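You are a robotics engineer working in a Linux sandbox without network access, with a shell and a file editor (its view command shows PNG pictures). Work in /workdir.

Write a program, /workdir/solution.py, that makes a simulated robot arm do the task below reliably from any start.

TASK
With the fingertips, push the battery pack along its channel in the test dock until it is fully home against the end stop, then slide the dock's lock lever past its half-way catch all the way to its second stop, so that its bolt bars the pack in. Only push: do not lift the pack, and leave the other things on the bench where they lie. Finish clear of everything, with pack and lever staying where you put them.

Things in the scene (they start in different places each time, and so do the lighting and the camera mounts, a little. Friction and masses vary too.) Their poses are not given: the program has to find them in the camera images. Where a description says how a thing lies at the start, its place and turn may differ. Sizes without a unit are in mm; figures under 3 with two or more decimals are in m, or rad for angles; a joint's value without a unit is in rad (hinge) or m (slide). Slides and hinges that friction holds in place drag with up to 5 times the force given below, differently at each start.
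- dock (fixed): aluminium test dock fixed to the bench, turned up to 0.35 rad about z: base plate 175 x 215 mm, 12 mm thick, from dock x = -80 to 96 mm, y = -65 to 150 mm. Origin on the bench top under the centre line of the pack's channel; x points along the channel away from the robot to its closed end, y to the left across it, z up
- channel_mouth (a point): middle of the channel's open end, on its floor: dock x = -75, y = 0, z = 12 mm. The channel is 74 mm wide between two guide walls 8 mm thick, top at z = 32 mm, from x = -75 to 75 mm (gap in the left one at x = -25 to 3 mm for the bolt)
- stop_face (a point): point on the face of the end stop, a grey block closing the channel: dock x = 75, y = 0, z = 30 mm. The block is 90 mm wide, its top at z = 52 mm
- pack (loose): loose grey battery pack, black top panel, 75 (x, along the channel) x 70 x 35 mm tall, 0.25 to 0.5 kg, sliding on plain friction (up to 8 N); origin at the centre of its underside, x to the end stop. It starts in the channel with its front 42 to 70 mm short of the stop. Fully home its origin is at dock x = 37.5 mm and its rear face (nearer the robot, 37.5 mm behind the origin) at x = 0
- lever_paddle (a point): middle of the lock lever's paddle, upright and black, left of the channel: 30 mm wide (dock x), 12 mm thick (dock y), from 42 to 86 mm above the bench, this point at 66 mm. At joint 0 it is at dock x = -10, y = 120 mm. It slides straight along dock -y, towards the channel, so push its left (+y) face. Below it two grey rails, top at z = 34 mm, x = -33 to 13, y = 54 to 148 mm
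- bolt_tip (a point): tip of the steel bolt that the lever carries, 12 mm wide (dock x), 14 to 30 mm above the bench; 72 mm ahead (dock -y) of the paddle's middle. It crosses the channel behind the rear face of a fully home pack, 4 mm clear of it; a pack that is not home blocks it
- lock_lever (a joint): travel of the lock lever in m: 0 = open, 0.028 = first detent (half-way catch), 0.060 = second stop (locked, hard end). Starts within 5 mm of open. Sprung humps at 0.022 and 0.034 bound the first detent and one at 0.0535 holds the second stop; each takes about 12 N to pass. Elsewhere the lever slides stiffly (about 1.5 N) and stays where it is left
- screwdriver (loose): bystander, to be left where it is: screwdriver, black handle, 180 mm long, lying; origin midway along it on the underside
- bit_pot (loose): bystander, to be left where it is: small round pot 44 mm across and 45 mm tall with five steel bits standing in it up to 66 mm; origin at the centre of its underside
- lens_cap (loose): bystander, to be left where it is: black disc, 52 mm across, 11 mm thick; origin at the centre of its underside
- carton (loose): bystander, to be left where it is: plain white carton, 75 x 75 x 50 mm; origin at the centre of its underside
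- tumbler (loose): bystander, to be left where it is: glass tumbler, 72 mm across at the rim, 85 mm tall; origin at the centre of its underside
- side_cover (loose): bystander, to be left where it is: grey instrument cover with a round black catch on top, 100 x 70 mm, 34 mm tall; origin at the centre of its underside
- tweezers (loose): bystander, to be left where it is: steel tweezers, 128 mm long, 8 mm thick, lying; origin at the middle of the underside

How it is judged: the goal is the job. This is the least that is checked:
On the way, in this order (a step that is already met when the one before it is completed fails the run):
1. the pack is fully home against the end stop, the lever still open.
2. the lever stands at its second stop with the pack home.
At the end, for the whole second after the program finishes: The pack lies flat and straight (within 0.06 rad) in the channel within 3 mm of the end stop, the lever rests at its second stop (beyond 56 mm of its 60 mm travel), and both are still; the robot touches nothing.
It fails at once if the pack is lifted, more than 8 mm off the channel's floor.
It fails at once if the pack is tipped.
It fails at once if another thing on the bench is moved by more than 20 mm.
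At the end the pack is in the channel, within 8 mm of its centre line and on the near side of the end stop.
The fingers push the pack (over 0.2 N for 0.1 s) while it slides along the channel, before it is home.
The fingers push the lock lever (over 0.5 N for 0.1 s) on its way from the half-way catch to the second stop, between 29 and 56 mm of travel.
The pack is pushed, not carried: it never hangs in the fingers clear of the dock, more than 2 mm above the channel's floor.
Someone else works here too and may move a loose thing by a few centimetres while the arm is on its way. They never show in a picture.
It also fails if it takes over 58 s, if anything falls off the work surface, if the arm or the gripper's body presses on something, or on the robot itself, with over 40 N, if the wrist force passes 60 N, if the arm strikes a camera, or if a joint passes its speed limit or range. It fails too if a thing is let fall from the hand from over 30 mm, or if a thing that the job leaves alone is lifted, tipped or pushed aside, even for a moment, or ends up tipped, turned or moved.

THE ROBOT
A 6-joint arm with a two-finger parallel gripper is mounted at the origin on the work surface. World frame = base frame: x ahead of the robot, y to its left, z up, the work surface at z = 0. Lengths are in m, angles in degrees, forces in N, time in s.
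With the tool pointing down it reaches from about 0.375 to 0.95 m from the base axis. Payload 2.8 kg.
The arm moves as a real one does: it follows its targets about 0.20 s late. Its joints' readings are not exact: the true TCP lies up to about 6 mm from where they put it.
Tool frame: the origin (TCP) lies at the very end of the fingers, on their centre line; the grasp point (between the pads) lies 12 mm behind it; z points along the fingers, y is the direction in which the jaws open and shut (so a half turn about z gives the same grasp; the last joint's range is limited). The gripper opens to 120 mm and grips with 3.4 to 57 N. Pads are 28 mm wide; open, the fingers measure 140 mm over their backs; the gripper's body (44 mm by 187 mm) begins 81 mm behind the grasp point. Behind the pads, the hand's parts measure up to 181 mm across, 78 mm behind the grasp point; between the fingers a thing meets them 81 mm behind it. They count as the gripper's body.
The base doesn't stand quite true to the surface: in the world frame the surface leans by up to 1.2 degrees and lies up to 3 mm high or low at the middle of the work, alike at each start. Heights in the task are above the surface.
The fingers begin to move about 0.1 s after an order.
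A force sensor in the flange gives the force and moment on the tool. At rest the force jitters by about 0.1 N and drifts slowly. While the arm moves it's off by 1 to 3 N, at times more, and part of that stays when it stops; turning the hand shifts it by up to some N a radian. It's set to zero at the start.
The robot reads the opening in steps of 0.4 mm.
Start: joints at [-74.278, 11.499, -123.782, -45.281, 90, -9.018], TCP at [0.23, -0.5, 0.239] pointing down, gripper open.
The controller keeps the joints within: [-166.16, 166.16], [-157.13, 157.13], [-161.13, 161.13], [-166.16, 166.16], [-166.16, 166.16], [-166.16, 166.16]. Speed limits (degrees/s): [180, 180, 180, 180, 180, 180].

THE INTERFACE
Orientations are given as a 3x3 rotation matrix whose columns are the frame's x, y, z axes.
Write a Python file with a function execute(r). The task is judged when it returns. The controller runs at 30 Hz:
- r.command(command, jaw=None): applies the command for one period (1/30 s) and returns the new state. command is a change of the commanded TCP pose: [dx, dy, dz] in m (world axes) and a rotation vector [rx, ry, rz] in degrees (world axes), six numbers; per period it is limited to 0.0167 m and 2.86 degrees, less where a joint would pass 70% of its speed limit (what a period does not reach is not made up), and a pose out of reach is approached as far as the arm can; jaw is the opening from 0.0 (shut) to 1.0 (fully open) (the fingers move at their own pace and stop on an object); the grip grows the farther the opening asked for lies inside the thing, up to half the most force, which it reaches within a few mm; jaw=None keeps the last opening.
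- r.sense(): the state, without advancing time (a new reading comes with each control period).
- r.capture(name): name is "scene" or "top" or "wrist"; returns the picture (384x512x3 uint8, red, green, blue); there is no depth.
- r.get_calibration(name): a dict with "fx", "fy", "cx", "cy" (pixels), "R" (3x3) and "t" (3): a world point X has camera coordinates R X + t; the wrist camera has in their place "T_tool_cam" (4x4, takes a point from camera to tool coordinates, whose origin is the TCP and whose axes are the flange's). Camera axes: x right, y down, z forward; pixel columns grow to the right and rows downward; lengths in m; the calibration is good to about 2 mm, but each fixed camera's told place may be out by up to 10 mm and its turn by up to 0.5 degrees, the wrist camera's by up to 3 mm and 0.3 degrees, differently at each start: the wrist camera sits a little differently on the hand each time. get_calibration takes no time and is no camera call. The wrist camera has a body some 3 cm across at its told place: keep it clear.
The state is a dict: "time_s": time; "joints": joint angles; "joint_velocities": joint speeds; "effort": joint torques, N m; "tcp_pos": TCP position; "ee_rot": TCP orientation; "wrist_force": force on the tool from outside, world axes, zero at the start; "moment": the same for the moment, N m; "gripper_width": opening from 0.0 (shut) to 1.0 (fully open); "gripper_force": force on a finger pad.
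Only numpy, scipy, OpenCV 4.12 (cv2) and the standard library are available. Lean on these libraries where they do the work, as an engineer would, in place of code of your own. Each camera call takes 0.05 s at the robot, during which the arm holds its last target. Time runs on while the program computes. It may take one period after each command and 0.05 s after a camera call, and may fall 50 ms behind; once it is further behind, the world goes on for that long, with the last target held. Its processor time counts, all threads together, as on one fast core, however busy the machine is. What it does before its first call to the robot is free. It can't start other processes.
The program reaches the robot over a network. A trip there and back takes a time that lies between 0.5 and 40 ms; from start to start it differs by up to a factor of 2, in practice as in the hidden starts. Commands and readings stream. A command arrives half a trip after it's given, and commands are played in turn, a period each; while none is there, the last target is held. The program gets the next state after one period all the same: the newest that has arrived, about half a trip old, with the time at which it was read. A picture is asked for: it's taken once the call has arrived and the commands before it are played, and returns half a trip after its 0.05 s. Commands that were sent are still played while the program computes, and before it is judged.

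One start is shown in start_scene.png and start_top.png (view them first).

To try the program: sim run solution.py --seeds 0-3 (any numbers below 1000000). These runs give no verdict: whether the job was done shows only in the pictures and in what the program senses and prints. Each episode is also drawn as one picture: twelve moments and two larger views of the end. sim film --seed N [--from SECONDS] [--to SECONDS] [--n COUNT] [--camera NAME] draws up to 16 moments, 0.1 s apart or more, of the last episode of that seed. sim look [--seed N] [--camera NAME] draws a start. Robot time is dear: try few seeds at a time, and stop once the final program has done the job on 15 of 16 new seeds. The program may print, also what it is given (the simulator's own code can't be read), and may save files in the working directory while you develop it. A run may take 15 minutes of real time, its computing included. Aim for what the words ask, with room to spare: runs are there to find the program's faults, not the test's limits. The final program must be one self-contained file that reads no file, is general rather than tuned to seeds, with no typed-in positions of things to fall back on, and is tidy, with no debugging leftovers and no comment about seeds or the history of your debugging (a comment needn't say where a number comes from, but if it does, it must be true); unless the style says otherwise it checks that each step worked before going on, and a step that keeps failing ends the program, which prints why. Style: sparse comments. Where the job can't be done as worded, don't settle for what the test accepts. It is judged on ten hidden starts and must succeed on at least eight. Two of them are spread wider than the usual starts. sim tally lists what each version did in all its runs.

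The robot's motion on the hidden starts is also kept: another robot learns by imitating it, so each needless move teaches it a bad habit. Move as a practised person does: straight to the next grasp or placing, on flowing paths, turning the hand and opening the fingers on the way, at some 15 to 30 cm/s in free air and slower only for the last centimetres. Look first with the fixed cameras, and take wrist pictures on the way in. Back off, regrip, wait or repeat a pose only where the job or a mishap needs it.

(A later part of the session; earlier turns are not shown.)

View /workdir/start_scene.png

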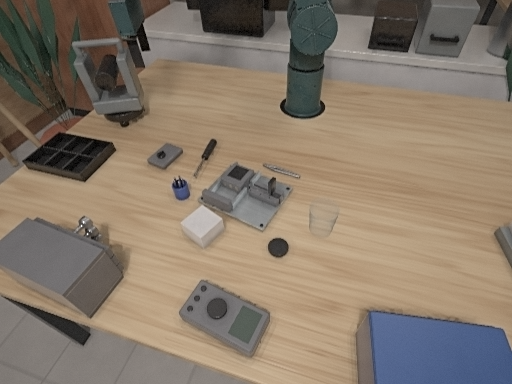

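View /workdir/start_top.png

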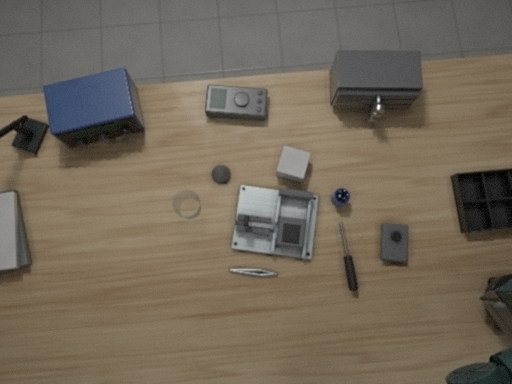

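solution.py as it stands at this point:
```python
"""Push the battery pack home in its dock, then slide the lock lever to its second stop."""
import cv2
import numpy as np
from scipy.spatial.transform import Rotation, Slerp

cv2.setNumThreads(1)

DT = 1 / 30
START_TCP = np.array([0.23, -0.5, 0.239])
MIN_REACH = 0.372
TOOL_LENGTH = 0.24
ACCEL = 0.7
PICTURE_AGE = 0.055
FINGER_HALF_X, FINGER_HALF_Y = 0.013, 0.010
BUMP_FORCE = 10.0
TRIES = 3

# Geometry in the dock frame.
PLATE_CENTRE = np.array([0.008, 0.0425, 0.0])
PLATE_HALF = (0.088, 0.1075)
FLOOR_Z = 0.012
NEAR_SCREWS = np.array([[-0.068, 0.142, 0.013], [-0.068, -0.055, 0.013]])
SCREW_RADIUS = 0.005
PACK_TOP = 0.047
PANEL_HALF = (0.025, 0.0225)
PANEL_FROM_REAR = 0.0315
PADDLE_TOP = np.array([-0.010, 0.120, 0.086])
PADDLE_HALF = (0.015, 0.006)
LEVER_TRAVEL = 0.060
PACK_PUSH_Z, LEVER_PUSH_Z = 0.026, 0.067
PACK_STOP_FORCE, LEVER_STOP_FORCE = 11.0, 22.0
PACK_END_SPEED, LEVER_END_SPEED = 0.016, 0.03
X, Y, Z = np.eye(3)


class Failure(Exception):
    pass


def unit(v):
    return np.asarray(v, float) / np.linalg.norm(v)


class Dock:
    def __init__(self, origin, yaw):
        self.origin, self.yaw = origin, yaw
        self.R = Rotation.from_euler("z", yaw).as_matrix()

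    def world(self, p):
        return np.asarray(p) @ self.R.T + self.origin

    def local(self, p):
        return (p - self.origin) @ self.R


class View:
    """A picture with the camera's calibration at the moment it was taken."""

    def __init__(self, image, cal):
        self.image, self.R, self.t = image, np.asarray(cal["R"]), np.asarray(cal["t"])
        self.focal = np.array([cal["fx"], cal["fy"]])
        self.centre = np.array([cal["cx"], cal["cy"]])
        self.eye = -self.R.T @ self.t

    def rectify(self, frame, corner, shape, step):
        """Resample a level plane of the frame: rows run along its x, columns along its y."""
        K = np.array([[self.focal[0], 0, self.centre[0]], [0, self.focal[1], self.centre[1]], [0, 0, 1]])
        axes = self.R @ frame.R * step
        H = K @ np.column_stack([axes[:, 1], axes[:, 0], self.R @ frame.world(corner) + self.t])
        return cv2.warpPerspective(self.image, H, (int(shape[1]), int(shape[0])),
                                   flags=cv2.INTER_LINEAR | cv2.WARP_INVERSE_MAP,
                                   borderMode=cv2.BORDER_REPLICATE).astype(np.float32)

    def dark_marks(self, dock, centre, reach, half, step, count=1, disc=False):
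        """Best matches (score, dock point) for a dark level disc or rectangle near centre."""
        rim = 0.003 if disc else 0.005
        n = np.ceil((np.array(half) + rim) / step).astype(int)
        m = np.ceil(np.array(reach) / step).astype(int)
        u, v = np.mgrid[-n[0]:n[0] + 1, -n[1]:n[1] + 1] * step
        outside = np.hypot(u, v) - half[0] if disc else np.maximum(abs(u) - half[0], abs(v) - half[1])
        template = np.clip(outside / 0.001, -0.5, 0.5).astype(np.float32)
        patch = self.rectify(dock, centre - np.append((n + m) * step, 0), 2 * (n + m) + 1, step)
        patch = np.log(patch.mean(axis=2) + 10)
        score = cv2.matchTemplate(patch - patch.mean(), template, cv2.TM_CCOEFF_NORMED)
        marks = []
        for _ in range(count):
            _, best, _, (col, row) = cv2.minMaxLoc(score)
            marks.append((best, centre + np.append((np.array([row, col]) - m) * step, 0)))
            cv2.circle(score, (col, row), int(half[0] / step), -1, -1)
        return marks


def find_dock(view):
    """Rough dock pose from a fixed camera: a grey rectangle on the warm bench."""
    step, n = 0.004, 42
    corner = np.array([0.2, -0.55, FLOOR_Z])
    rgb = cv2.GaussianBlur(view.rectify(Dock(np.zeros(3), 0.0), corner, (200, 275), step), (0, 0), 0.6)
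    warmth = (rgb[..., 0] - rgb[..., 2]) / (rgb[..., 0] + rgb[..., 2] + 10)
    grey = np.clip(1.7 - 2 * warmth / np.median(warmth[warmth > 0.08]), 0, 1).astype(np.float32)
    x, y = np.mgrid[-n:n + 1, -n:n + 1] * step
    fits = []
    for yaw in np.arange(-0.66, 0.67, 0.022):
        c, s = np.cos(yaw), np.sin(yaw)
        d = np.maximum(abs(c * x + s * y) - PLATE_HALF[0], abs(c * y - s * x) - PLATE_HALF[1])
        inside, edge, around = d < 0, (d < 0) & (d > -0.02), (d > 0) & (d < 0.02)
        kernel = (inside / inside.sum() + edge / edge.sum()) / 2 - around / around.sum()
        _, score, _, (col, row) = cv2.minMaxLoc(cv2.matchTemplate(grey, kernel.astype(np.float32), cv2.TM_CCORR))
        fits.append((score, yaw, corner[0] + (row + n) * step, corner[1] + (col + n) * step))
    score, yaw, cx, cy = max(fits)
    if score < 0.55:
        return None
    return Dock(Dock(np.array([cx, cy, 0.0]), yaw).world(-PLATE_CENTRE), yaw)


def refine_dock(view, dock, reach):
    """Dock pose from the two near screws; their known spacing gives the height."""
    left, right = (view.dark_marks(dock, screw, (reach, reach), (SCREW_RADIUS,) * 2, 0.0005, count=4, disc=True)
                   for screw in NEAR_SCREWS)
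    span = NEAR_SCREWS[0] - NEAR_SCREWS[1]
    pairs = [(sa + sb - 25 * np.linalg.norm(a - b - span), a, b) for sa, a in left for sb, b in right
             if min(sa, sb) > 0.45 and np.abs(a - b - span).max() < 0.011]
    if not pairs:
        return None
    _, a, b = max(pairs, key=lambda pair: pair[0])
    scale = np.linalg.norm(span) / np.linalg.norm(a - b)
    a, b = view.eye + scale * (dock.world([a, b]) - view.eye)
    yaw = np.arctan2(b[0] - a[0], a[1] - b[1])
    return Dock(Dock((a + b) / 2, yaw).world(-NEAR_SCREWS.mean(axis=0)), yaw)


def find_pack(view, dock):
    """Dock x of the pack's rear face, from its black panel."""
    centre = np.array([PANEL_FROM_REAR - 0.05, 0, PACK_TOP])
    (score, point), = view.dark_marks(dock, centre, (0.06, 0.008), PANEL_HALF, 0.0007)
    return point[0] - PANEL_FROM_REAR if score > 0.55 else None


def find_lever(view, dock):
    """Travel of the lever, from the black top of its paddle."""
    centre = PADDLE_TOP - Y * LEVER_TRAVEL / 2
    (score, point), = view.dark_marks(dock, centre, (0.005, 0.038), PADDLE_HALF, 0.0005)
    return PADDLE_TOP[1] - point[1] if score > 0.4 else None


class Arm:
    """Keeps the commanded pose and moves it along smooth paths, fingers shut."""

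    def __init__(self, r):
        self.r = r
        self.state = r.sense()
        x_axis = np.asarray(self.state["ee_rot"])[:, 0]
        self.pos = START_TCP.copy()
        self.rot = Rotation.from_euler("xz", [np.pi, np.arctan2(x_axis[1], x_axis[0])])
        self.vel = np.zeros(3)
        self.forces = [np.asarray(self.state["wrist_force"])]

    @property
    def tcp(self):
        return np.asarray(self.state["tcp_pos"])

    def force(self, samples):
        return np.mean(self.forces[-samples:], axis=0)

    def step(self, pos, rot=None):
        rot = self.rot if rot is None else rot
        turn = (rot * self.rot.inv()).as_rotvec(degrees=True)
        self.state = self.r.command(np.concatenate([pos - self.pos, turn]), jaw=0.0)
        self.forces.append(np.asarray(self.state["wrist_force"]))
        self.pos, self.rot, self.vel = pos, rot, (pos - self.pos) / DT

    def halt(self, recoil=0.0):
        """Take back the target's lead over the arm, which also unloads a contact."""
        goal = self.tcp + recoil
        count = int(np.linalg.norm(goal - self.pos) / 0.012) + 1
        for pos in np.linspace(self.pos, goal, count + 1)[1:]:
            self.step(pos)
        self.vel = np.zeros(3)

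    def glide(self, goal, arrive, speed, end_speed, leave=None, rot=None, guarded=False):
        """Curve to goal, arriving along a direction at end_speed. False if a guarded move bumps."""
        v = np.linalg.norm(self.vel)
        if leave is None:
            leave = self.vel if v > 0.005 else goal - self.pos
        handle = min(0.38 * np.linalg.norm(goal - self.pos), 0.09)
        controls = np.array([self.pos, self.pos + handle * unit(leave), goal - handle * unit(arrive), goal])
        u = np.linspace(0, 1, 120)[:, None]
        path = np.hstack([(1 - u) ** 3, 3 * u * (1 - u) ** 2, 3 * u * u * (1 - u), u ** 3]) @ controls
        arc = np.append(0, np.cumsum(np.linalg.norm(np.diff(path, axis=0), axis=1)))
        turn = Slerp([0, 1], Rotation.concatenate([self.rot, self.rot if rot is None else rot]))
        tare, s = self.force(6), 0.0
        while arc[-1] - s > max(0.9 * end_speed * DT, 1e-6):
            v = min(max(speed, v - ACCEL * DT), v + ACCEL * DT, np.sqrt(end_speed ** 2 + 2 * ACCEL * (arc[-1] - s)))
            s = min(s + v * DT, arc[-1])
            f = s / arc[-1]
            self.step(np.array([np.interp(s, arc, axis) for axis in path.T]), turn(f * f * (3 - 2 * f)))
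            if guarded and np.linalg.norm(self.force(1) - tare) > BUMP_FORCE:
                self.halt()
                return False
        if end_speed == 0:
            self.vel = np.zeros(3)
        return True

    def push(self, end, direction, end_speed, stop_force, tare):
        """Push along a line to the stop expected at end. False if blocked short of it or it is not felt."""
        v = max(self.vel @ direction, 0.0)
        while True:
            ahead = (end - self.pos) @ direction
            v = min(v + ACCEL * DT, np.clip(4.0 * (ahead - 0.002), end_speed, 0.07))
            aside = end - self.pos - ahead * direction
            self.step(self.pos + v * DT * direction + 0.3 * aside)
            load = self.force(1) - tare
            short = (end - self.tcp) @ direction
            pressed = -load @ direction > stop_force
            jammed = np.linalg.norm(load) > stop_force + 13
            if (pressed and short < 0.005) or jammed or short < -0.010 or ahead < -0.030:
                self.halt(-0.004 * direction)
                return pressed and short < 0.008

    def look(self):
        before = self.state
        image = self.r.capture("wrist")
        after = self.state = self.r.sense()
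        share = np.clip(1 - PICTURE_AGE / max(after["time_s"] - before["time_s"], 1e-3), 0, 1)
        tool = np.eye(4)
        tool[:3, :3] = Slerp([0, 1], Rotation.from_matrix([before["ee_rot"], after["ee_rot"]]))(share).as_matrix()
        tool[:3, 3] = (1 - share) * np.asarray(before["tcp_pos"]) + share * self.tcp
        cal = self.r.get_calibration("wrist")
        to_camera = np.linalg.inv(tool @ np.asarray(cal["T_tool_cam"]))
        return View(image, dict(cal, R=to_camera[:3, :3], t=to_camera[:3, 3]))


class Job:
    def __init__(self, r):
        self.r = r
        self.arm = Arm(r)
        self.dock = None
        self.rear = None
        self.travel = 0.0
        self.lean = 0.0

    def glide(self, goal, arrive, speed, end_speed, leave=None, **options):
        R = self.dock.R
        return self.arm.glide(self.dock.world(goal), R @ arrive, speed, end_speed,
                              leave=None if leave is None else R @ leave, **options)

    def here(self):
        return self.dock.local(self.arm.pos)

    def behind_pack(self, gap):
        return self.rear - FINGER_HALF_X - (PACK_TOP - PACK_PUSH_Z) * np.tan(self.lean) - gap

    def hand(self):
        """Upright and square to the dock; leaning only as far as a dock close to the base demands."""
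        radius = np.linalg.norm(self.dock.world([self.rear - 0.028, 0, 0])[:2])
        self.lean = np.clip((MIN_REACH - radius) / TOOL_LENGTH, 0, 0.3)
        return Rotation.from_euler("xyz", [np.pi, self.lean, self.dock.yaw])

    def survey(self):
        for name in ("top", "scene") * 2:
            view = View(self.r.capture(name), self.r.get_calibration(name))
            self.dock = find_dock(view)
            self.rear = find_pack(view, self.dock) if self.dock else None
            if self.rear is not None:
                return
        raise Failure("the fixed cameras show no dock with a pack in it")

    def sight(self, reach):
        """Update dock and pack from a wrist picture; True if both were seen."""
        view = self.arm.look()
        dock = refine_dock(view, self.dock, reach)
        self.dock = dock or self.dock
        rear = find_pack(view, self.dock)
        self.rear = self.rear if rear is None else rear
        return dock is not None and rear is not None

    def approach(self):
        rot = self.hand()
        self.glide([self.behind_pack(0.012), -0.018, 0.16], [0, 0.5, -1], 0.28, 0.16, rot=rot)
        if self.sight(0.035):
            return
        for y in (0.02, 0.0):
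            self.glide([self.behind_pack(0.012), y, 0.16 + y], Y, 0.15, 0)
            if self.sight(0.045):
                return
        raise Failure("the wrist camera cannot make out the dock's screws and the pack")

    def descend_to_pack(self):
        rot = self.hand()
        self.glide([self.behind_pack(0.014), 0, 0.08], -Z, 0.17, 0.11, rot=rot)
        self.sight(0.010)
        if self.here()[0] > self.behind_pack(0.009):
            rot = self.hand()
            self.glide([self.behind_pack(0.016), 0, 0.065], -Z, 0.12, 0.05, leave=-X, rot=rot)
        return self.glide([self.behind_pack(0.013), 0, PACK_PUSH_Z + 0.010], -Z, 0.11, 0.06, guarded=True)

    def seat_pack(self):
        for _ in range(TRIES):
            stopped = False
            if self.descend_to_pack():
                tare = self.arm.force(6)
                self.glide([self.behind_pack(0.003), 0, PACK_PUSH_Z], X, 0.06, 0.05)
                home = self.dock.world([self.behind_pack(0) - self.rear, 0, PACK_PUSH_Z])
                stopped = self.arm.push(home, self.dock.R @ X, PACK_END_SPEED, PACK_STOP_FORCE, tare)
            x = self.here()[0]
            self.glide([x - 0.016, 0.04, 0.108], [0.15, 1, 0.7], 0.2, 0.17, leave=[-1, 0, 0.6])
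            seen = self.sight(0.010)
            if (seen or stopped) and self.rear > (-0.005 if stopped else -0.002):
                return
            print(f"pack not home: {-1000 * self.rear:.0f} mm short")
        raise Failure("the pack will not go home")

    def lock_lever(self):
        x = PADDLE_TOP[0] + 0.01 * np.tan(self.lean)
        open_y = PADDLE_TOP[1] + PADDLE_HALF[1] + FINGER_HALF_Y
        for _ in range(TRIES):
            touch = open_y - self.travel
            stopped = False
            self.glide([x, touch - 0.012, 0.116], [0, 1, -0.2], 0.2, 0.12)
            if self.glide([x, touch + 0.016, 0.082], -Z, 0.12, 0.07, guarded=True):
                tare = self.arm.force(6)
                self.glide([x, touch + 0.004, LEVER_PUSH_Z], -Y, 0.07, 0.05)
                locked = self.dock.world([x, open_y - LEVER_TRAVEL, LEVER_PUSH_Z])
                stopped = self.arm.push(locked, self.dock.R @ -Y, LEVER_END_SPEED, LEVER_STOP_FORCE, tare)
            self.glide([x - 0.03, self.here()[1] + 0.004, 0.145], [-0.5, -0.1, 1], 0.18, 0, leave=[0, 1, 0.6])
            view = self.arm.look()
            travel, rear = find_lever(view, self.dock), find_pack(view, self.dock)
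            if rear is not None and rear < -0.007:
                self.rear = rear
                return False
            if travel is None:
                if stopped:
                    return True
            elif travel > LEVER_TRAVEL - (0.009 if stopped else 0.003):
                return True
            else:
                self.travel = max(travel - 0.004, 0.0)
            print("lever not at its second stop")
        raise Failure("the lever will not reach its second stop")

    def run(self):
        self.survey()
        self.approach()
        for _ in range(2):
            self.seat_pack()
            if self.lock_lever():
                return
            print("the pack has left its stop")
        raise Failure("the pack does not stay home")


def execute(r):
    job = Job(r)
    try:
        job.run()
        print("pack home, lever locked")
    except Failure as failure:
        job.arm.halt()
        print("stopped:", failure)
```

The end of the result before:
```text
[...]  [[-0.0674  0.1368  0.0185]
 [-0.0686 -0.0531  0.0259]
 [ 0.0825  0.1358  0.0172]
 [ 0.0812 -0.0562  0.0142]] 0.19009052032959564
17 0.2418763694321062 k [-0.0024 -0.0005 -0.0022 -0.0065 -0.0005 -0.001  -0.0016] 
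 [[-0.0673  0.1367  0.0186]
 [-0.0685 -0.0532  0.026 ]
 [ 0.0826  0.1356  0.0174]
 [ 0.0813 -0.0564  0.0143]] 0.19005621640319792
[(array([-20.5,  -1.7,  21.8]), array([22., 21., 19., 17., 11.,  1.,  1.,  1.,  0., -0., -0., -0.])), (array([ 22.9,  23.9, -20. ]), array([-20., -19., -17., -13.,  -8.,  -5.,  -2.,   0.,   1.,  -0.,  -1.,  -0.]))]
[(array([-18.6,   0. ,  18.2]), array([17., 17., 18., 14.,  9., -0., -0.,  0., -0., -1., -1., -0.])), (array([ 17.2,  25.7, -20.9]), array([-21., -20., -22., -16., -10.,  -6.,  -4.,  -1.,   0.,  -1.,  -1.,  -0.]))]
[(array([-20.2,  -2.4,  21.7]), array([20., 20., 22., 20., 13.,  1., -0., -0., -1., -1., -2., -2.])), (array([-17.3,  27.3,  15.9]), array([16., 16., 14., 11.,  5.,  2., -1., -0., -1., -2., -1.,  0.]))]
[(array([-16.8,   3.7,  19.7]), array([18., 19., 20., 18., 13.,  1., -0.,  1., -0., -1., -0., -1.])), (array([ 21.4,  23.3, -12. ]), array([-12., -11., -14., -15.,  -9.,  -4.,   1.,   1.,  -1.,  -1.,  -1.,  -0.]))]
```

```bash
cd /workdir; python3 - <<'E'
s=open('solution.py').read()
def rp(a,b):
    global s
    assert s.count(a)==1,a
    s=s.replace(a,b)
rp("""        v = max(self.vel @ direction, 0.0)
        while True:""","""        v, give = max(self.vel @ direction, 0.0), np.zeros(3)
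        while True:""")
rp("aside = end - self.pos - ahead * direction\n            self.step(self.pos + v * DT * direction + 0.3 * aside)\n            load = self.force(1) - tare\n",
"""aside = end + give - self.pos - ahead * direction
            self.step(self.pos + v * DT * direction + 0.6 * aside)
            load = self.force(1) - tare
            along = -load @ direction
            across = load + along * direction
            give = np.clip(give + SIDE_GIVE * DT * (across - np.clip(across, -3, 3)), -0.005, 0.005)
""")
rp("pressed = -load @ direction > stop_force","pressed = along > stop_force")
rp("np.linalg.norm(load) > stop_force + 13","along > stop_force + 10 or np.linalg.norm(load) > stop_force + 19")
rp("BUMP_FORCE = 10.0\n","BUMP_FORCE = 10.0\nSIDE_GIVE = 0.0008  # m/s per N across a push\n")
open('solution.py','w').write(s)
E
cat solution.py - > touch.py <<'E'

def execute(r):
    j=Job(r);j.survey();j.approach();z1=j.dock.origin[2];j.descend_to_pack();a=j.arm
    j.glide([-0.068 if j.rear>-0.05 else j.behind_pack(0.004),0,0.026],-Z,0.05,0)
    for _ in range(12):a.step(a.pos)
    t=a.force(6)
    while (a.force(1)-t)[2]<3 and j.here()[2]>0.002:a.step(a.pos-Z*0.008*DT)
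    print('z1,z2',z1,j.dock.origin[2],'rear',j.rear,'touch at',j.dock.local(a.tcp),a.force(1)-t)
    a.halt(Z*0.01)
E
sim run touch.py --seeds 13-14
```

```text
seed 13: ran (7.32 s, 0.05 s of it while the program computed)
  peaks (forces smoothed over 0.04 s; joint_speed as a share of its limit): {'wrist_N': 14.63, 'joint_speed': 0.21}
  printed:
    z1,z2 -0.009668073506137397 -0.006968966295108556 rear -0.06820000000000001 touch at [-0.08507296  0.00052198  0.01571957] [-2.55504315  0.91219697  3.83184186]
seed 14: ran (6.97 s, 0.07 s of it while the program computed)
  peaks (forces smoothed over 0.04 s; joint_speed as a share of its limit): {'wrist_N': 12.07, 'joint_speed': 0.25}
  printed:
    z1,z2 -0.007898372447113321 -0.005864509887433077 rear -0.0528 touch at [-0.06944618  0.00039715  0.01502155] [-2.16528539  0.24892133  3.76304697]
seed 13 drawn, picture: /workdir/pics/film_9_13.png
seed 14 drawn, picture: /workdir/pics/film_9_14.png
2 run
```

```bash
cd /workdir; sed -i 's/\[-0.068, 0.142, 0.013\]/[-0.068, 0.140, 0.013]/' solution.py; cat solution.py tail.txt > dev.py; sim run dev.py --seeds 21,28,32 2>&1 | grep -v drawn; python3 rep.py 3; python3 rep.py 1 f | awk '$1>84' | tail -n +1 | head -130;  python3 rep.py 3 >/dev/null
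```

View /workdir/z.png

```text
seed 21: ran (10.37 s, 0.06 s of it while the program computed)
  peaks (forces smoothed over 0.04 s; joint_speed as a share of its limit): {'wrist_N': 38.36, 'joint_speed': 0.25}
  printed:
    pack home, lever locked
seed 28: ran (11.26 s, 0.06 s of it while the program computed)
  peaks (forces smoothed over 0.04 s; joint_speed as a share of its limit): {'wrist_N': 35.82, 'joint_speed': 0.26}
  printed:
    pack home, lever locked
seed 32: ran (11.42 s, 0.06 s of it while the program computed)
  peaks (forces smoothed over 0.04 s; joint_speed as a share of its limit): {'wrist_N': 27.67, 'joint_speed': 0.23}
  printed:
    pack home, lever locked
3 run
d/r_1799223357062.pkl 
  find [ 609.3 -160.9    0. ] 17.6 [0.94] pack=-51.4 [0.93, 0.55] [0.73, 0.55] 
  refi [ 598.1 -168.5   -9.8] 16.9 [0.95] pack=-52.1 [0.88, 0.29] [0.92, 0.29] 
  refi [ 598.6 -169.    -6.4] 17.0 [0.95] pack=-52.1 
  PUSH ok=True maxpos -4.0 Fmax 19.6 Fmax en route 2.7 med 1.0 z 25.3 [0.87, 0.25] [0.91, 0.3] 
  refi [ 598.4 -169.6   -8.2] 17.0 [0.94] pack=-0.3 
  PUSH ok=True maxpos 1.5 Fmax 28.0 Fmax en route 19.2 med 5.7 z 68.4 [0.69] lever=61.5 [0.97] pack=-0.3 
  minz over paddle 112.3 max y 151.3 j3 -129.5
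d/r_1799223357630.pkl 
  find [491.5  99.9   0. ] -17.6 [0.94] pack=-68.9 [0.96, 0.55] [0.94, 0.63] 
  refi [494.1  89.   -7. ] -19.0 [0.97] pack=-68.9 [0.93, 0.25] [0.93, 0.3] 
  refi [493.7  89.6  -5. ] -19.0 [0.96] pack=-68.9 
  PUSH ok=True maxpos -4.4 Fmax 18.3 Fmax en route 2.6 med 1.0 z 25.3 [0.93, 0.26] [0.91, 0.3] 
  refi [494.2  89.4  -5.6] -18.8 [0.97] pack=-0.3 
  PUSH ok=True maxpos 1.4 Fmax 28.6 Fmax en route 20.3 med 5.8 z 64.6 [0.63] lever=60.0 [0.97] pack=0.4 
  minz over paddle 112.6 max y 150.1 j3 -152.9
d/r_1799223358125.pkl 
  find [547.4 138.9   0. ] 15.1 [0.94] pack=-68.9 [0.88, 0.46] [0.85, 0.58] 
  refi [542.  123.3  -8.9] 14.8 [0.9] pack=-67.5 [0.94, 0.3] [0.88, 0.48] 
  refi [541.7 119.2  -4.9] 14.5 [0.96] pack=-66.8 
  PUSH ok=True maxpos -2.6 Fmax 16.1 Fmax en route 1.9 med 0.9 z 25.2 [0.92, 0.24] [0.88, 0.35] 
  refi [542.2 119.6  -1.4] 14.7 [0.95] pack=-1.0 
  PUSH ok=True maxpos 2.9 Fmax 28.4 Fmax en route 15.5 med 2.9 z 64.9 [0.67] lever=62.5 [0.97] pack=-1.0 
  minz over paddle 108.3 max y 150.4 j3 -145.8
d/r_1799223358125.pkl 
  find [547.4 138.9   0. ] 15.1 [0.94] pack=-68.9 [0.88, 0.46] [0.85, 0.58] 
  refi [542.  123.3  -8.9] 14.8 [0.9] pack=-67.5 [0.94, 0.3] [0.88, 0.48] 
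  refi [541.7 119.2  -4.9] 14.5 [0.96] pack=-66.8 
  PUSH ok=True maxpos -2.6 Fmax 16.1 Fmax en route 1.9 med 0.9 z 25.2 [0.92, 0.24] [0.88, 0.35] 
  refi [542.2 119.6  -1.4] 14.7 [0.95] pack=-1.0 
  PUSH ok=True maxpos 2.9 Fmax 28.4 Fmax en route 15.5 med 2.9 z 64.9 [0.67] lever=62.5 [0.97] pack=-1.0 
  minz over paddle 108.3 max y 150.4 j3 -145.8
86 3.08 [-90.2   6.2 105. ] [-81.6   5.2 143. ] [2.  0.3 1.9]
88 3.15 [-92.1   4.8  93.9] [-83.5   6.3 131.7] [0.  1.1 0.6]
90 3.22 [-93.3   3.7  82.7] [-85.    6.6 120.7] [1.  0.4 0.6]
92 3.28 [-93.7   3.3  72.7] [-86.6   7.  109.7] [-0.2  0.7  0.2]
94 3.42 [-93.8   3.   65.3] [-89.8   7.   87.9] [ 1.2 -0.1 -1. ]
96 3.48 [-93.7   2.2  58. ] [-90.6   7.   80.9] [0.2 0.3 0.4]
98 3.55 [-93.6   1.3  50.7] [-90.    6.4  75.3] [1.  0.4 1.3]
100 3.62 [-93.4   0.5  43.4] [-90.8   6.1  68.4] [ 2.   0.8 -0.4]
102 3.68 [-93.3  -0.   36.1] [-91.9   5.6  61.1] [0.9 0.9 1.1]
104 3.75 [-93.1  -0.1  30.8] [-93.5   5.3  53.3] [0.8 0.1 0.4]
106 3.82 [-91.5  -0.1  27.1] [-94.4   4.9  45.8] [ 0.4 -0.3  1.6]
108 3.88 [-88.7  -0.1  24.3] [-94.2   4.5  39.3] [ 1.7 -0.1  0.4]
110 3.95 [-85.   -0.1  22.7] [-93.5   4.3  33.9] [0.2 0.  1.4]
112 4.02 [-81.   -0.1  22.6] [-91.4   3.6  29.6] [0.6 0.3 0.4]
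114 4.08 [-76.3  -0.1  22.6] [-88.4   2.8  26.5] [ 1.4  0.6 -0.2]
116 4.15 [-71.7  -0.1  22.6] [-84.1   1.8  25.2] [ 1.3 -0.1  0.4]
118 4.22 [-67.   -0.1  22.6] [-78.9   0.6  25.1] [0.3 0.4 1.9]
120 4.28 [-62.3  -0.1  22.6] [-74.8  -0.3  24.3] [-0.5 -0.5  1.6]
122 4.35 [-57.7  -0.1  22.6] [-70.8  -1.2  23.6] [-0.3 -0.8  1.1]
124 4.42 [-53.   -0.2  22.6] [-66.5  -2.   23.1] [0.3 0.2 1.7]
126 4.48 [-48.3  -0.2  22.6] [-62.1  -1.9  22.8] [ 0.1 -0.3  1.1]
128 4.55 [-43.7  -0.2  22.6] [-57.5  -1.7  22.6] [0.  0.5 0.3]
130 4.62 [-39.   -0.2  22.6] [-53.   -1.2  22.4] [ 0.2 -0.2  0.2]
132 4.68 [-34.3  -0.2  22.6] [-48.5  -0.7  22.2] [ 1.2 -0.1  1.1]
134 4.75 [-29.8  -0.2  22.6] [-43.9  -0.4  22.1] [1.  0.5 1.4]
136 4.82 [-26.3  -0.2  22.6] [-39.3  -0.2  22.1] [ 0.4 -0.5  1.1]
138 4.88 [-23.6  -0.2  22.6] [-34.7  -0.   22. ] [0.4 0.4 1.1]
140 4.95 [-21.6  -0.2  22.6] [-30.6   0.1  22. ] [ 0.8 -0.6  0.3]
142 5.02 [-20.1  -0.2  22.6] [-27.3   0.1  21.9] [ 0.2 -0.2  0.6]
144 5.08 [-18.9  -0.2  22.6] [-24.5   0.2  21.9] [ 0.3 -0.1  0.6]
146 5.15 [-17.9  -0.2  22.6] [-22.4   0.2  21.9] [ 0.6 -0.1 -0. ]
148 5.22 [-16.8  -0.3  22.6] [-20.7   0.2  21.9] [ 0.1 -0.4 -0.3]
150 5.28 [-15.7  -0.3  22.6] [-19.4   0.2  21.9] [ 0.5 -0.1  0.2]
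152 5.35 [-14.7  -0.3  22.6] [-18.2   0.2  21.9] [-0.1  0.4 -0.3]
154 5.42 [-13.6  -0.3  22.6] [-17.    0.2  21.9] [0.6 0.3 0.2]
156 5.48 [-12.5  -0.3  22.6] [-16.2   0.2  21.8] [-3.6  0.6  4.1]
158 5.55 [-11.5  -0.3  22.7] [-16.1   0.1  21.8] [-11.6   0.5  12.5]
160 5.62 [-20.8   0.2  22.2] [-16.2   0.1  21.3] [-14.8   0.5  14.5]
162 5.68 [-24.    0.2  24.4] [-16.2   0.1  21.3] [-14.9   0.1  15.5]
164 5.75 [-29.1   0.6  29.1] [-16.2   0.2  21.3] [-3.4 -1.3  4.1]
166 5.82 [-34.9   1.9  37.3] [-18.    1.   21.2] [ 2.4 -1.6  1.3]
168 5.88 [-39.3   4.7  49.1] [-24.5   2.4  21.4] [ 1.7 -0.4 -1.2]
170 5.95 [-41.    8.9  61.6] [-30.1   3.6  26.8] [ 1.3  0.6 -1.2]
172 6.02 [-41.   14.3  73.7] [-32.6   4.   37.1] [0.8 1.1 0.3]
174 6.08 [-39.7  21.1  85.1] [-35.2   5.3  48. ] [ 1.5 -1.5  0.5]
176 6.15 [-37.9  29.3  95.4] [-36.9   9.1  59.2] [ 1.7 -1.1  1. ]
178 6.22 [-36.1  39.2 104.1] [-36.9  14.2  70.9] [ 1.2 -1.  -0.4]
180 6.35 [-33.4  49.9 111.5] [-36.1  28.6  91.4] [1.6 0.6 0.7]
182 6.42 [-29.1  61.4 116.8] [-37.   34.2  96.9] [ 1.4 -2.   1. ]
184 6.48 [-23.9  73.2 119.8] [-37.9  41.8 101.1] [-0.1  0.2  0.1]
186 6.55 [-18.6  85.4 120.8] [-34.9  50.5 106.9] [ 0.5 -0.8  0.9]
188 6.62 [-14.1  98.  120.2] [-30.5  60.8 111.6] [ 0.9 -1.5  2.2]
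190 6.68 [-11.1 110.8 118.4] [-25.8  71.9 114.7] [0.8 0.  0.6]
192 6.75 [-10.  121.9 116.4] [-21.4  83.6 116.7] [ 1.4  0.2 -0.4]
194 6.82 [ -9.7 130.  114. ] [-15.9  95.9 119.8] [ 2.8 -0.1  1.5]
196 6.88 [ -9.6 137.  110.1] [-12.9 107.5 119.5] [ 2.  -0.2  0.4]
198 6.95 [ -9.6 143.  104.9] [-11.7 117.9 117.4] [ 1.  -0.8  1.1]
200 7.02 [ -9.8 147.7  98.4] [-11.1 126.8 113.9] [1.7 0.3 0.3]
202 7.08 [ -9.9 150.8  91.1] [-12.  134.4 108.3] [0.9 0.1 0.3]
204 7.15 [-10.  152.   83.5] [-11.6 140.7 102.9] [ 1.   0.  -0.3]
206 7.22 [-10.  151.7  78.3] [-10.7 145.6  97.1] [1.7 0.  0.9]
208 7.28 [-10.  150.1  73.9] [-10.7 148.7  90.1] [1.1 0.8 0.3]
210 7.35 [-10.  147.4  70.2] [-10.9 150.2  83.5] [0.7 0.8 0.8]
212 7.42 [-10.  143.5  67.6] [-10.7 150.3  78.3] [1.2 0.2 1.1]
214 7.48 [-10.  138.9  67. ] [-10.5 150.2  74. ] [0.9 0.  1.1]
216 7.55 [-10.  134.2  67. ] [-10.4 149.7  70.8] [0.2 0.8 0.1]
218 7.62 [-10.  129.6  67. ] [ -9.  146.1  69.2] [ 1.   0.1 -0.6]
220 7.68 [-10.  124.9  67. ] [ -7.2 141.7  69. ] [1.4 0.  0.6]
222 7.75 [-10.  120.2  67. ] [ -6.  136.6  69.2] [2.5 0.3 1.2]
224 7.82 [-10.  115.6  67. ] [ -6.8 132.1  68.5] [2.4 3.1 1.8]
226 7.88 [-10.  110.9  67. ] [ -6.9 127.6  68.5] [3.4 3.  1.7]
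228 7.95 [-10.  106.2  67. ] [ -7.4 122.4  67.9] [4.5 2.5 2.3]
230 8.02 [-10.  101.6  67. ] [ -8.3 117.6  67.1] [2.4 3.1 1.9]
232 8.08 [-10.   96.9  67. ] [ -8.4 116.1  67.1] [ 2.6 12.5  4.5]
234 8.15 [-10.   92.3  67.1] [ -8.4 113.5  67.2] [ 0.9 15.6  7.5]
236 8.22 [-10.   88.8  67.3] [ -9.1 104.2  66.1] [2.6 5.7 5.9]
238 8.28 [-10.   86.1  67.4] [ -9.2 103.6  66.1] [ 4.3 14.5  2.2]
240 8.35 [-10.   84.   67.5] [-9.1 98.8 66. ] [ 0.8 10.7  6. ]
242 8.42 [-10.   82.   67.6] [-10.4  90.4  64.5] [2.2 1.7 1.9]
244 8.48 [-10.   80.   67.6] [-10.6  88.3  64.5] [2.5 4.2 0.1]
246 8.55 [-10.   78.   67.6] [-10.6  85.6  64.4] [2.1 3.7 3.2]
248 8.62 [-10.   76.   67.6] [-10.7  85.3  64.5] [ 4.1  8.  -0.8]
250 8.68 [-10.   74.   67.6] [-10.8  84.6  64.6] [ 5.7 11.3 -2.9]
252 8.75 [-9.9 72.  67.6] [-10.8  83.9  64.6] [ 5.6 13.4 -2.8]
254 8.82 [-9.9 69.9 67.6] [-10.8  82.   64.6] [ 5.8 12.9 -3.1]
256 8.88 [-9.8 67.9 67.6] [-11.1  75.2  64.6] [ 1.1 -2.1  1.1]
258 8.95 [-9.8 65.8 67.6] [-11.2  73.2  64.6] [0.5 4.4 1.1]
260 9.02 [-9.8 63.8 67.6] [-11.2  73.1  64.7] [ 1.8 10.1 -1. ]
262 9.08 [-9.8 61.7 67.6] [-11.3  73.2  64.7] [ 2.6 13.5 -1.6]
264 9.15 [-9.8 59.6 67.6] [-11.3  73.2  64.8] [ 2.5 16.9 -1.2]
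266 9.22 [-9.8 57.6 67.6] [-11.2  73.2  64.8] [ 0.9 20.8 -0.7]
268 9.28 [-9.8 55.5 67.6] [-11.2  73.2  64.9] [ 1.5 24.   0.2]
270 9.35 [-11.2  77.2  64.9] [-11.2  73.2  65. ] [ 0.6 27.3  1. ]
272 9.42 [-11.3  79.1  66.2] [-11.2  73.2  65. ] [ 0.5 27.8  0.2]
274 9.48 [-11.5  83.3  69.6] [-11.3  73.3  64.9] [ 5.  17.5 -6.7]
276 9.55 [-12.7  88.3  76.4] [-11.6  73.3  65.2] [ 4.8  7.3 -5.4]
278 9.62 [-15.6  91.2  87. ] [-11.8  73.4  66.2] [ 0.8 -1.2 -1.3]
280 9.68 [-19.5  90.9  98.4] [-10.8  77.9  70.9] [ 1.  -0.4 -0.2]
282 9.75 [-23.7  88.9 109.4] [-12.4  82.6  78.1] [0.6 0.1 0.4]
284 9.82 [-28.3  86.3 120.2] [-14.8  85.2  87.5] [ 2.2  0.5 -0.2]
286 9.88 [-33.1  83.7 130.7] [-17.8  85.6  97.9] [0.7 1.3 0.6]
288 9.95 [-37.   82.  138.8] [-21.7  85.6 108.6] [1.4 0.3 0.4]
290 10.02 [-39.4  81.3 143.9] [-26.2  85.8 119.2] [1.4 0.8 0.5]
```

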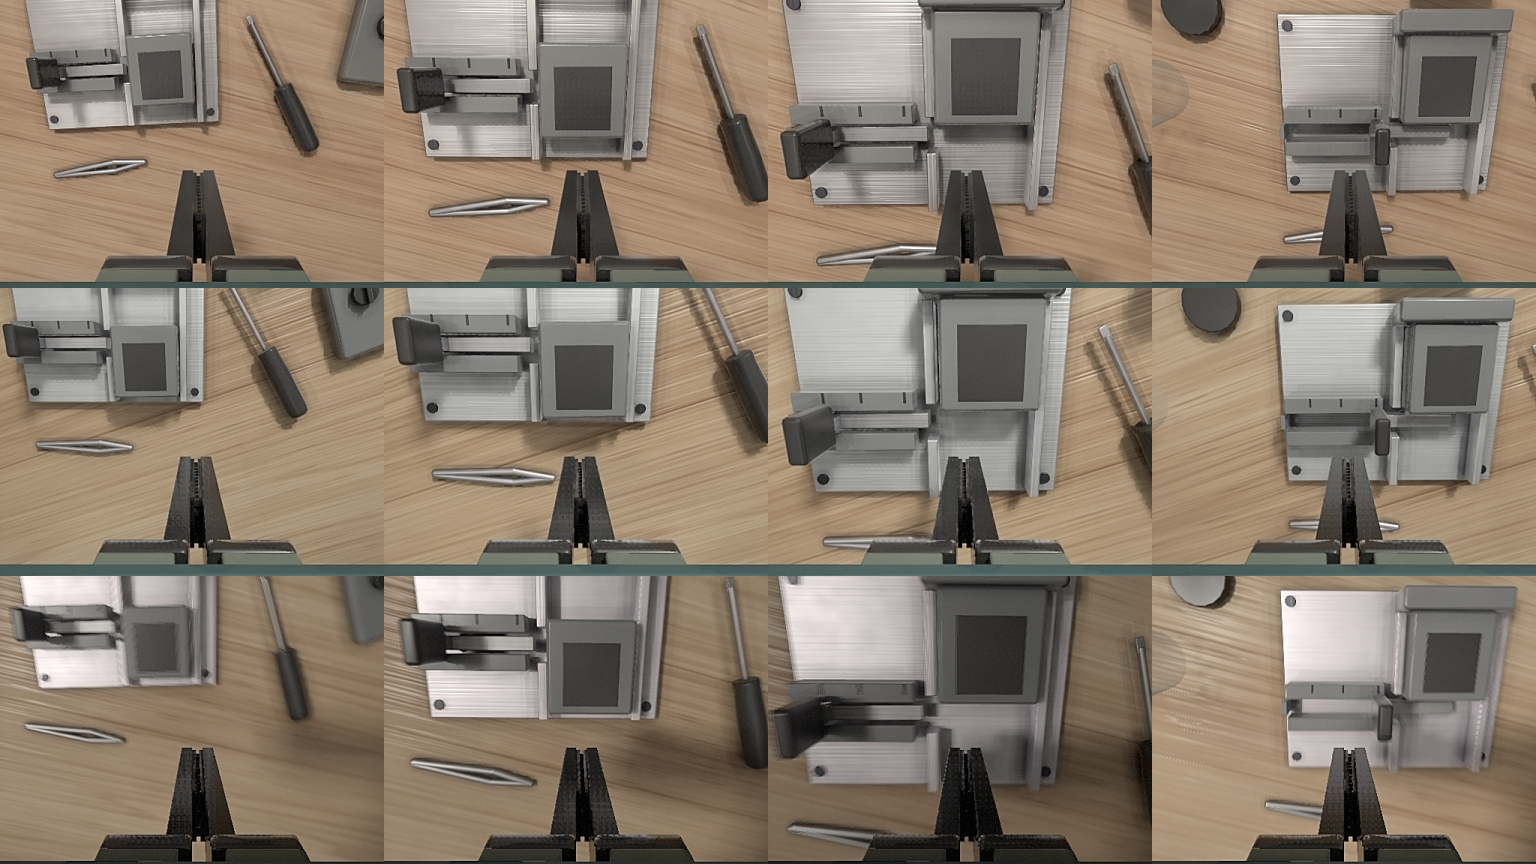

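```bash
cd /workdir; python3 - <<'E'
s=open('solution.py').read()
def rp(a,b):
    global s
    assert s.count(a)==1,a
    s=s.replace(a,b)
rp("0.013, 0.010\n","0.015, 0.009\n")
rp("= 0.026, 0.067","= 0.028, 0.068")
rp("= 11.0, 22.0","= 11.0, 23.0")
rp("""BUMP_FORCE:
                self.halt()""","""BUMP_FORCE:
                self.halt(-0.005 * unit(self.vel))""")
rp("""        for y in (0.02, 0.0):
            self.glide([self.behind_pack(0.012), y, 0.16 + y], Y, 0.15, 0)
""","""        for y, z, arrive in ((0.025, 0.15, Y), (-0.005, 0.11, -Z)):
            self.glide([self.behind_pack(0.012), y, z], arrive, 0.15, 0)
""")
rp("""            x = self.here()[0]
""","""            if stopped:
                self.rear = 0.0
            x = self.here()[0]
""")
rp("""            seen = self.sight(0.010)
            if (seen or stopped) and self.rear > (-0.005 if stopped else -0.002):""","""            self.sight(0.010)
            if self.rear > (-0.004 if stopped else -0.0015):""")
a=s.index("            if rear is not None and rear < -0.007");b=s.index('            print("lever not')
s=s[:a]+"""            if stopped if travel is None else travel > LEVER_TRAVEL - (0.006 if stopped else 0.002):
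                return True
            if travel is not None:
                self.travel = max(travel - 0.004, 0.0)
            if rear is not None and rear < -0.004:
                self.rear = rear
                return False
"""+s[b:]
rp("""            if stopped if travel is None else travel > LEVER_TRAVEL - (0.006 if stopped else 0.002):
                return True
            if travel is not None:
                self.travel = max(travel - 0.004, 0.0)
""","""            if travel is not None:
                stopped = travel > LEVER_TRAVEL - (0.006 if stopped else 0.002)
                self.travel = max(travel - 0.004, 0.0)
            if stopped:
                return True
""")
rp("    def lock_lever(self):\n",'    def lock_lever(self):\n        """True once locked; False if the pack is found off its stop, blocking the bolt."""\n')
open('solution.py','w').write(s)
E
cat solution.py tail.txt - > fault.py <<'E'
MIN_REACH=0.425
_c={'p':0,'d':0,'k':0}
_p3=Arm.push
def _p4(s,end,d,*a):
    _c['p']+=1
    if _c['p'] in(1,3): end=end-d*0.038
    return _p3(s,end,d,*a)
Arm.push=_p4
_r=refine_dock
def refine_dock(*a):
    _c['d']+=1
    return None if _c['d']==1 else _r(*a)
_f=find_pack
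def find_pack(*a):
    _c['k']+=1
    o=_f(*a)
    return o+0.03 if _c['k']<=3 and o is not None else o
E
sim run fault.py --seeds 1; python3 rep.py 1; sim film --seed 1 --from 2.5 --to 20 --n 16 --camera wrist
```

```text
seed 1: ran (17.91 s, 0.06 s of it while the program computed)
  peaks (forces smoothed over 0.04 s; joint_speed as a share of its limit): {'wrist_N': 29.76, 'joint_speed': 0.3}
  printed:
    pack not home: 27 mm short
    lever not at its second stop
    pack home, lever locked
seed 1 drawn, picture: /workdir/pics/film_13_1.png
1 run
d/r_1799223417330.pkl 
  find [486.8  19.1   0. ] 3.8 [0.94] pack=-60.5 [0.75] pack=-57.7 [0.85, 0.54] [0.88, 0.5] 
  refi [492.8   9.2  -5.5] 3.9 [0.98] pack=-63.3 [0.73, 0.27] [0.89, 0.44] 
  refi [493.1  10.6  -4.2] 3.9 [0.84] pack=-63.3 
  PUSH ok=False maxpos 12.3 Fmax 2.3 Fmax en route 2.0 med 1.1 z 27.5 [0.71, 0.31] [0.84, 0.47] 
  refi [493.1   9.3  -4.8] 3.8 [0.76] pack=-26.9 [0.76, 0.25] [0.86, 0.49] 
  refi [492.8   9.9  -4.1] 3.8 [0.81] pack=-26.9 
  PUSH ok=True maxpos 0.9 Fmax 20.4 Fmax en route 4.3 med 1.9 z 26.9 [0.69, 0.3] [0.86, 0.47] 
  refi [493.4   9.5  -4.7] 3.9 [0.78] pack=-1.0 
  PUSH ok=False maxpos 20.3 Fmax 20.5 Fmax en route 6.2 med 4.6 z 69.0 [0.6] lever=41.0 [0.94] pack=-0.3 
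  PUSH ok=True maxpos 2.3 Fmax 27.9 Fmax en route 20.6 med 6.0 z 69.4 [0.65] lever=61.5 [0.91] pack=-0.3 
  minz over paddle 109.7 max y 149.7 j3 -149.5
picture: /workdir/pics/part_0_1.png
```

View /workdir/pics/part_0_1.png

```bash
cd /workdir; sed -n '/^class Job/,$p' solution.py
```

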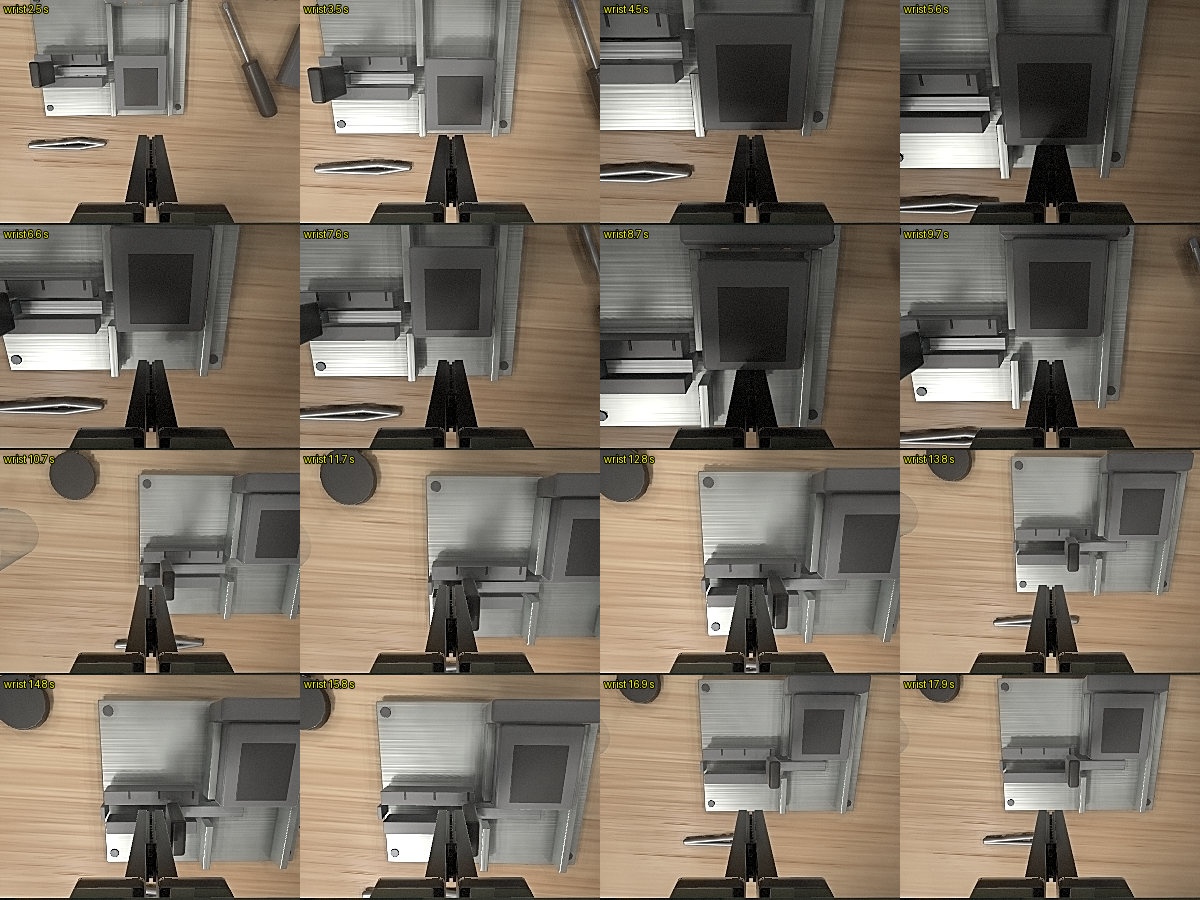

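```text
class Job:
    def __init__(self, r):
        self.r = r
        self.arm = Arm(r)
        self.dock = None
        self.rear = None
        self.travel = 0.0
        self.lean = 0.0

    def glide(self, goal, arrive, speed, end_speed, leave=None, **options):
        R = self.dock.R
        return self.arm.glide(self.dock.world(goal), R @ arrive, speed, end_speed,
                              leave=None if leave is None else R @ leave, **options)

    def here(self):
        return self.dock.local(self.arm.pos)

    def behind_pack(self, gap):
        return self.rear - FINGER_HALF_X - (PACK_TOP - PACK_PUSH_Z) * np.tan(self.lean) - gap

    def hand(self):
        """Upright and square to the dock; leaning only as far as a dock close to the base demands."""
        radius = np.linalg.norm(self.dock.world([self.rear - 0.028, 0, 0])[:2])
        self.lean = np.clip((MIN_REACH - radius) / TOOL_LENGTH, 0, 0.3)
        return Rotation.from_euler("xyz", [np.pi, self.lean, self.dock.yaw])

    def survey(self):
        for name in ("top", "scene") * 2:
            view = View(self.r.capture(name), self.r.get_calibration(name))
            self.dock = find_dock(view)
            self.rear = find_pack(view, self.dock) if self.dock else None
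            if self.rear is not None:
                return
        raise Failure("the fixed cameras show no dock with a pack in it")

    def sight(self, reach):
        """Update dock and pack from a wrist picture; True if both were seen."""
        view = self.arm.look()
        dock = refine_dock(view, self.dock, reach)
        self.dock = dock or self.dock
        rear = find_pack(view, self.dock)
        self.rear = self.rear if rear is None else rear
        return dock is not None and rear is not None

    def approach(self):
        rot = self.hand()
        self.glide([self.behind_pack(0.012), -0.018, 0.16], [0, 0.5, -1], 0.28, 0.16, rot=rot)
        if self.sight(0.035):
            return
        for y, z, arrive in ((0.025, 0.15, Y), (-0.005, 0.11, -Z)):
            self.glide([self.behind_pack(0.012), y, z], arrive, 0.15, 0)
            if self.sight(0.045):
                return
        raise Failure("the wrist camera cannot make out the dock's screws and the pack")

    def descend_to_pack(self):
        rot = self.hand()
        self.glide([self.behind_pack(0.014), 0, 0.08], -Z, 0.17, 0.11, rot=rot)
        self.sight(0.010)
        if self.here()[0] > self.behind_pack(0.009):
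            rot = self.hand()
            self.glide([self.behind_pack(0.016), 0, 0.065], -Z, 0.12, 0.05, leave=-X, rot=rot)
        return self.glide([self.behind_pack(0.013), 0, PACK_PUSH_Z + 0.010], -Z, 0.11, 0.06, guarded=True)

    def seat_pack(self):
        for _ in range(TRIES):
            stopped = False
            if self.descend_to_pack():
                tare = self.arm.force(6)
                self.glide([self.behind_pack(0.003), 0, PACK_PUSH_Z], X, 0.06, 0.05)
                home = self.dock.world([self.behind_pack(0) - self.rear, 0, PACK_PUSH_Z])
                stopped = self.arm.push(home, self.dock.R @ X, PACK_END_SPEED, PACK_STOP_FORCE, tare)
            if stopped:
                self.rear = 0.0
            x = self.here()[0]
            self.glide([x - 0.016, 0.04, 0.108], [0.15, 1, 0.7], 0.2, 0.17, leave=[-1, 0, 0.6])
            self.sight(0.010)
            if self.rear > (-0.004 if stopped else -0.0015):
                return
            print(f"pack not home: {-1000 * self.rear:.0f} mm short")
        raise Failure("the pack will not go home")

    def lock_lever(self):
        """True once locked; False if the pack is found off its stop, blocking the bolt."""
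        x = PADDLE_TOP[0] + 0.01 * np.tan(self.lean)
        open_y = PADDLE_TOP[1] + PADDLE_HALF[1] + FINGER_HALF_Y
        for _ in range(TRIES):
            touch = open_y - self.travel
            stopped = False
            self.glide([x, touch - 0.012, 0.116], [0, 1, -0.2], 0.2, 0.12)
            if self.glide([x, touch + 0.016, 0.082], -Z, 0.12, 0.07, guarded=True):
                tare = self.arm.force(6)
                self.glide([x, touch + 0.004, LEVER_PUSH_Z], -Y, 0.07, 0.05)
                locked = self.dock.world([x, open_y - LEVER_TRAVEL, LEVER_PUSH_Z])
                stopped = self.arm.push(locked, self.dock.R @ -Y, LEVER_END_SPEED, LEVER_STOP_FORCE, tare)
            self.glide([x - 0.03, self.here()[1] + 0.004, 0.145], [-0.5, -0.1, 1], 0.18, 0, leave=[0, 1, 0.6])
            view = self.arm.look()
            travel, rear = find_lever(view, self.dock), find_pack(view, self.dock)
            if travel is not None:
                stopped = travel > LEVER_TRAVEL - (0.006 if stopped else 0.002)
                self.travel = max(travel - 0.004, 0.0)
            if stopped:
                return True
            if rear is not None and rear < -0.004:
                self.rear = rear
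                return False
            print("lever not at its second stop")
        raise Failure("the lever will not reach its second stop")

    def run(self):
        self.survey()
        self.approach()
        for _ in range(2):
            self.seat_pack()
            if self.lock_lever():
                return
            print("the pack has left its stop")
        raise Failure("the pack does not stay home")


def execute(r):
    job = Job(r)
    try:
        job.run()
        print("pack home, lever locked")
    except Failure as failure:
        job.arm.halt()
        print("stopped:", failure)
```

```bash
cd /workdir; python3 - <<'E'
s=open('solution.py').read()
def rp(a,b):
    global s
    assert s.count(a)==1,a
    s=s.replace(a,b)
rp("""        return self.glide([self.behind_pack(0.013), 0, PACK_PUSH_Z + 0.010], -Z, 0.11, 0.06, guarded=True)
""","""        return (self.glide([self.behind_pack(0.013), 0, PACK_PUSH_Z + 0.010], -Z, 0.11, 0.06, guarded=True)
                and self.glide([self.behind_pack(0.003), 0, PACK_PUSH_Z], X, 0.06, 0.05, guarded=True))

    def descend_to_lever(self, x, y):
        \"\"\"Arc over the paddle and down to where the fingers meet its left face, at x, y.\"\"\"
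        self.glide([x, y - 0.012, 0.116], [0, 1, -0.2], 0.2, 0.12)
        return (self.glide([x, y + 0.017, 0.083], -Z, 0.12, 0.07, guarded=True)
                and self.glide([x, y + 0.005, LEVER_PUSH_Z], -Y, 0.07, 0.05, guarded=True))
""")
rp("""                tare = self.arm.force(6)
                self.glide([self.behind_pack(0.003), 0, PACK_PUSH_Z], X, 0.06, 0.05)
""","")
a=s.index("            touch = open_y");b=s.index("                locked = ")
s=s[:a]+"            stopped = False\n            if self.descend_to_lever(x, open_y - self.travel):\n"+s[b:]
rp("PACK_STOP_FORCE, tare)","PACK_STOP_FORCE)");rp("LEVER_STOP_FORCE, tare)","LEVER_STOP_FORCE)")
rp("stop_force, tare):","stop_force):")
rp("        v, give = max(","        tare = self.force(10)\n        v, give = max(")
rp("True if both were seen","True if the dock was seen")
rp("return dock is not None and rear is not None","return dock is not None")
rp("the dock's screws and the pack\"","the dock's screws\"")
open('solution.py','w').write(s)
E
sed -i 's/def _pu2(s,end,d,v,f,tare):/def _pu2(s,end,d,v,f):/; s/i=len(_log);o=_pu(s,end,d,v,f,tare)/i=len(_log);tare=s.force(10);o=_pu(s,end,d,v,f)/' tail.txt
python3 - <<'E'
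from solution import *
import pickle,glob
for f in sorted(glob.glob('d/r_*')):
    ev,log,views=pickle.load(open(f,'rb'));D=Dock(*[o for n,i,o in ev if n=='refine_dock' and o][-1])
    v=View(*views[-1][:2]);print([(round(s,2),round((.12-p[1])*1e3)) for s,p in v.dark_marks(D,PADDLE_TOP-Y*.03,(.005,.038),PADDLE_HALF,.0005,count=3)])
d=pickle.load(open(glob.glob('d/p_*')[0],'rb'))
for n in('top','scene'):
    v=View(*d[n]);D=find_dock(v);print(n,D and (D.origin,D.yaw,find_pack(v,D)))
E
```

```text
[(0.71, 60), (0.31, 44), (0.27, 5)]
[(0.78, 60), (0.28, -6), (0.21, 11)]
[(0.69, 60), (0.43, 44), (0.39, 26)]
[(0.6, 62), (0.46, 45), (0.23, -2)]
[(0.54, 62), (0.39, -7), (0.24, 14)]
[(0.69, 62), (0.37, -7), (0.27, 44)]
[(0.63, 60), (0.43, 44), (0.31, -8)]
[(0.67, 62), (0.46, -5), (0.2, 12)]
[(0.65, 62), (0.32, 44), (0.27, 5)]
top (array([ 0.55465983, -0.05961446,  0.        ]), np.float64(-0.32999999999999974), np.float64(-0.048600000000000004))
scene (array([ 0.53702598, -0.05863939,  0.        ]), np.float64(-0.3739999999999998), np.float64(-0.04580000000000001))
```

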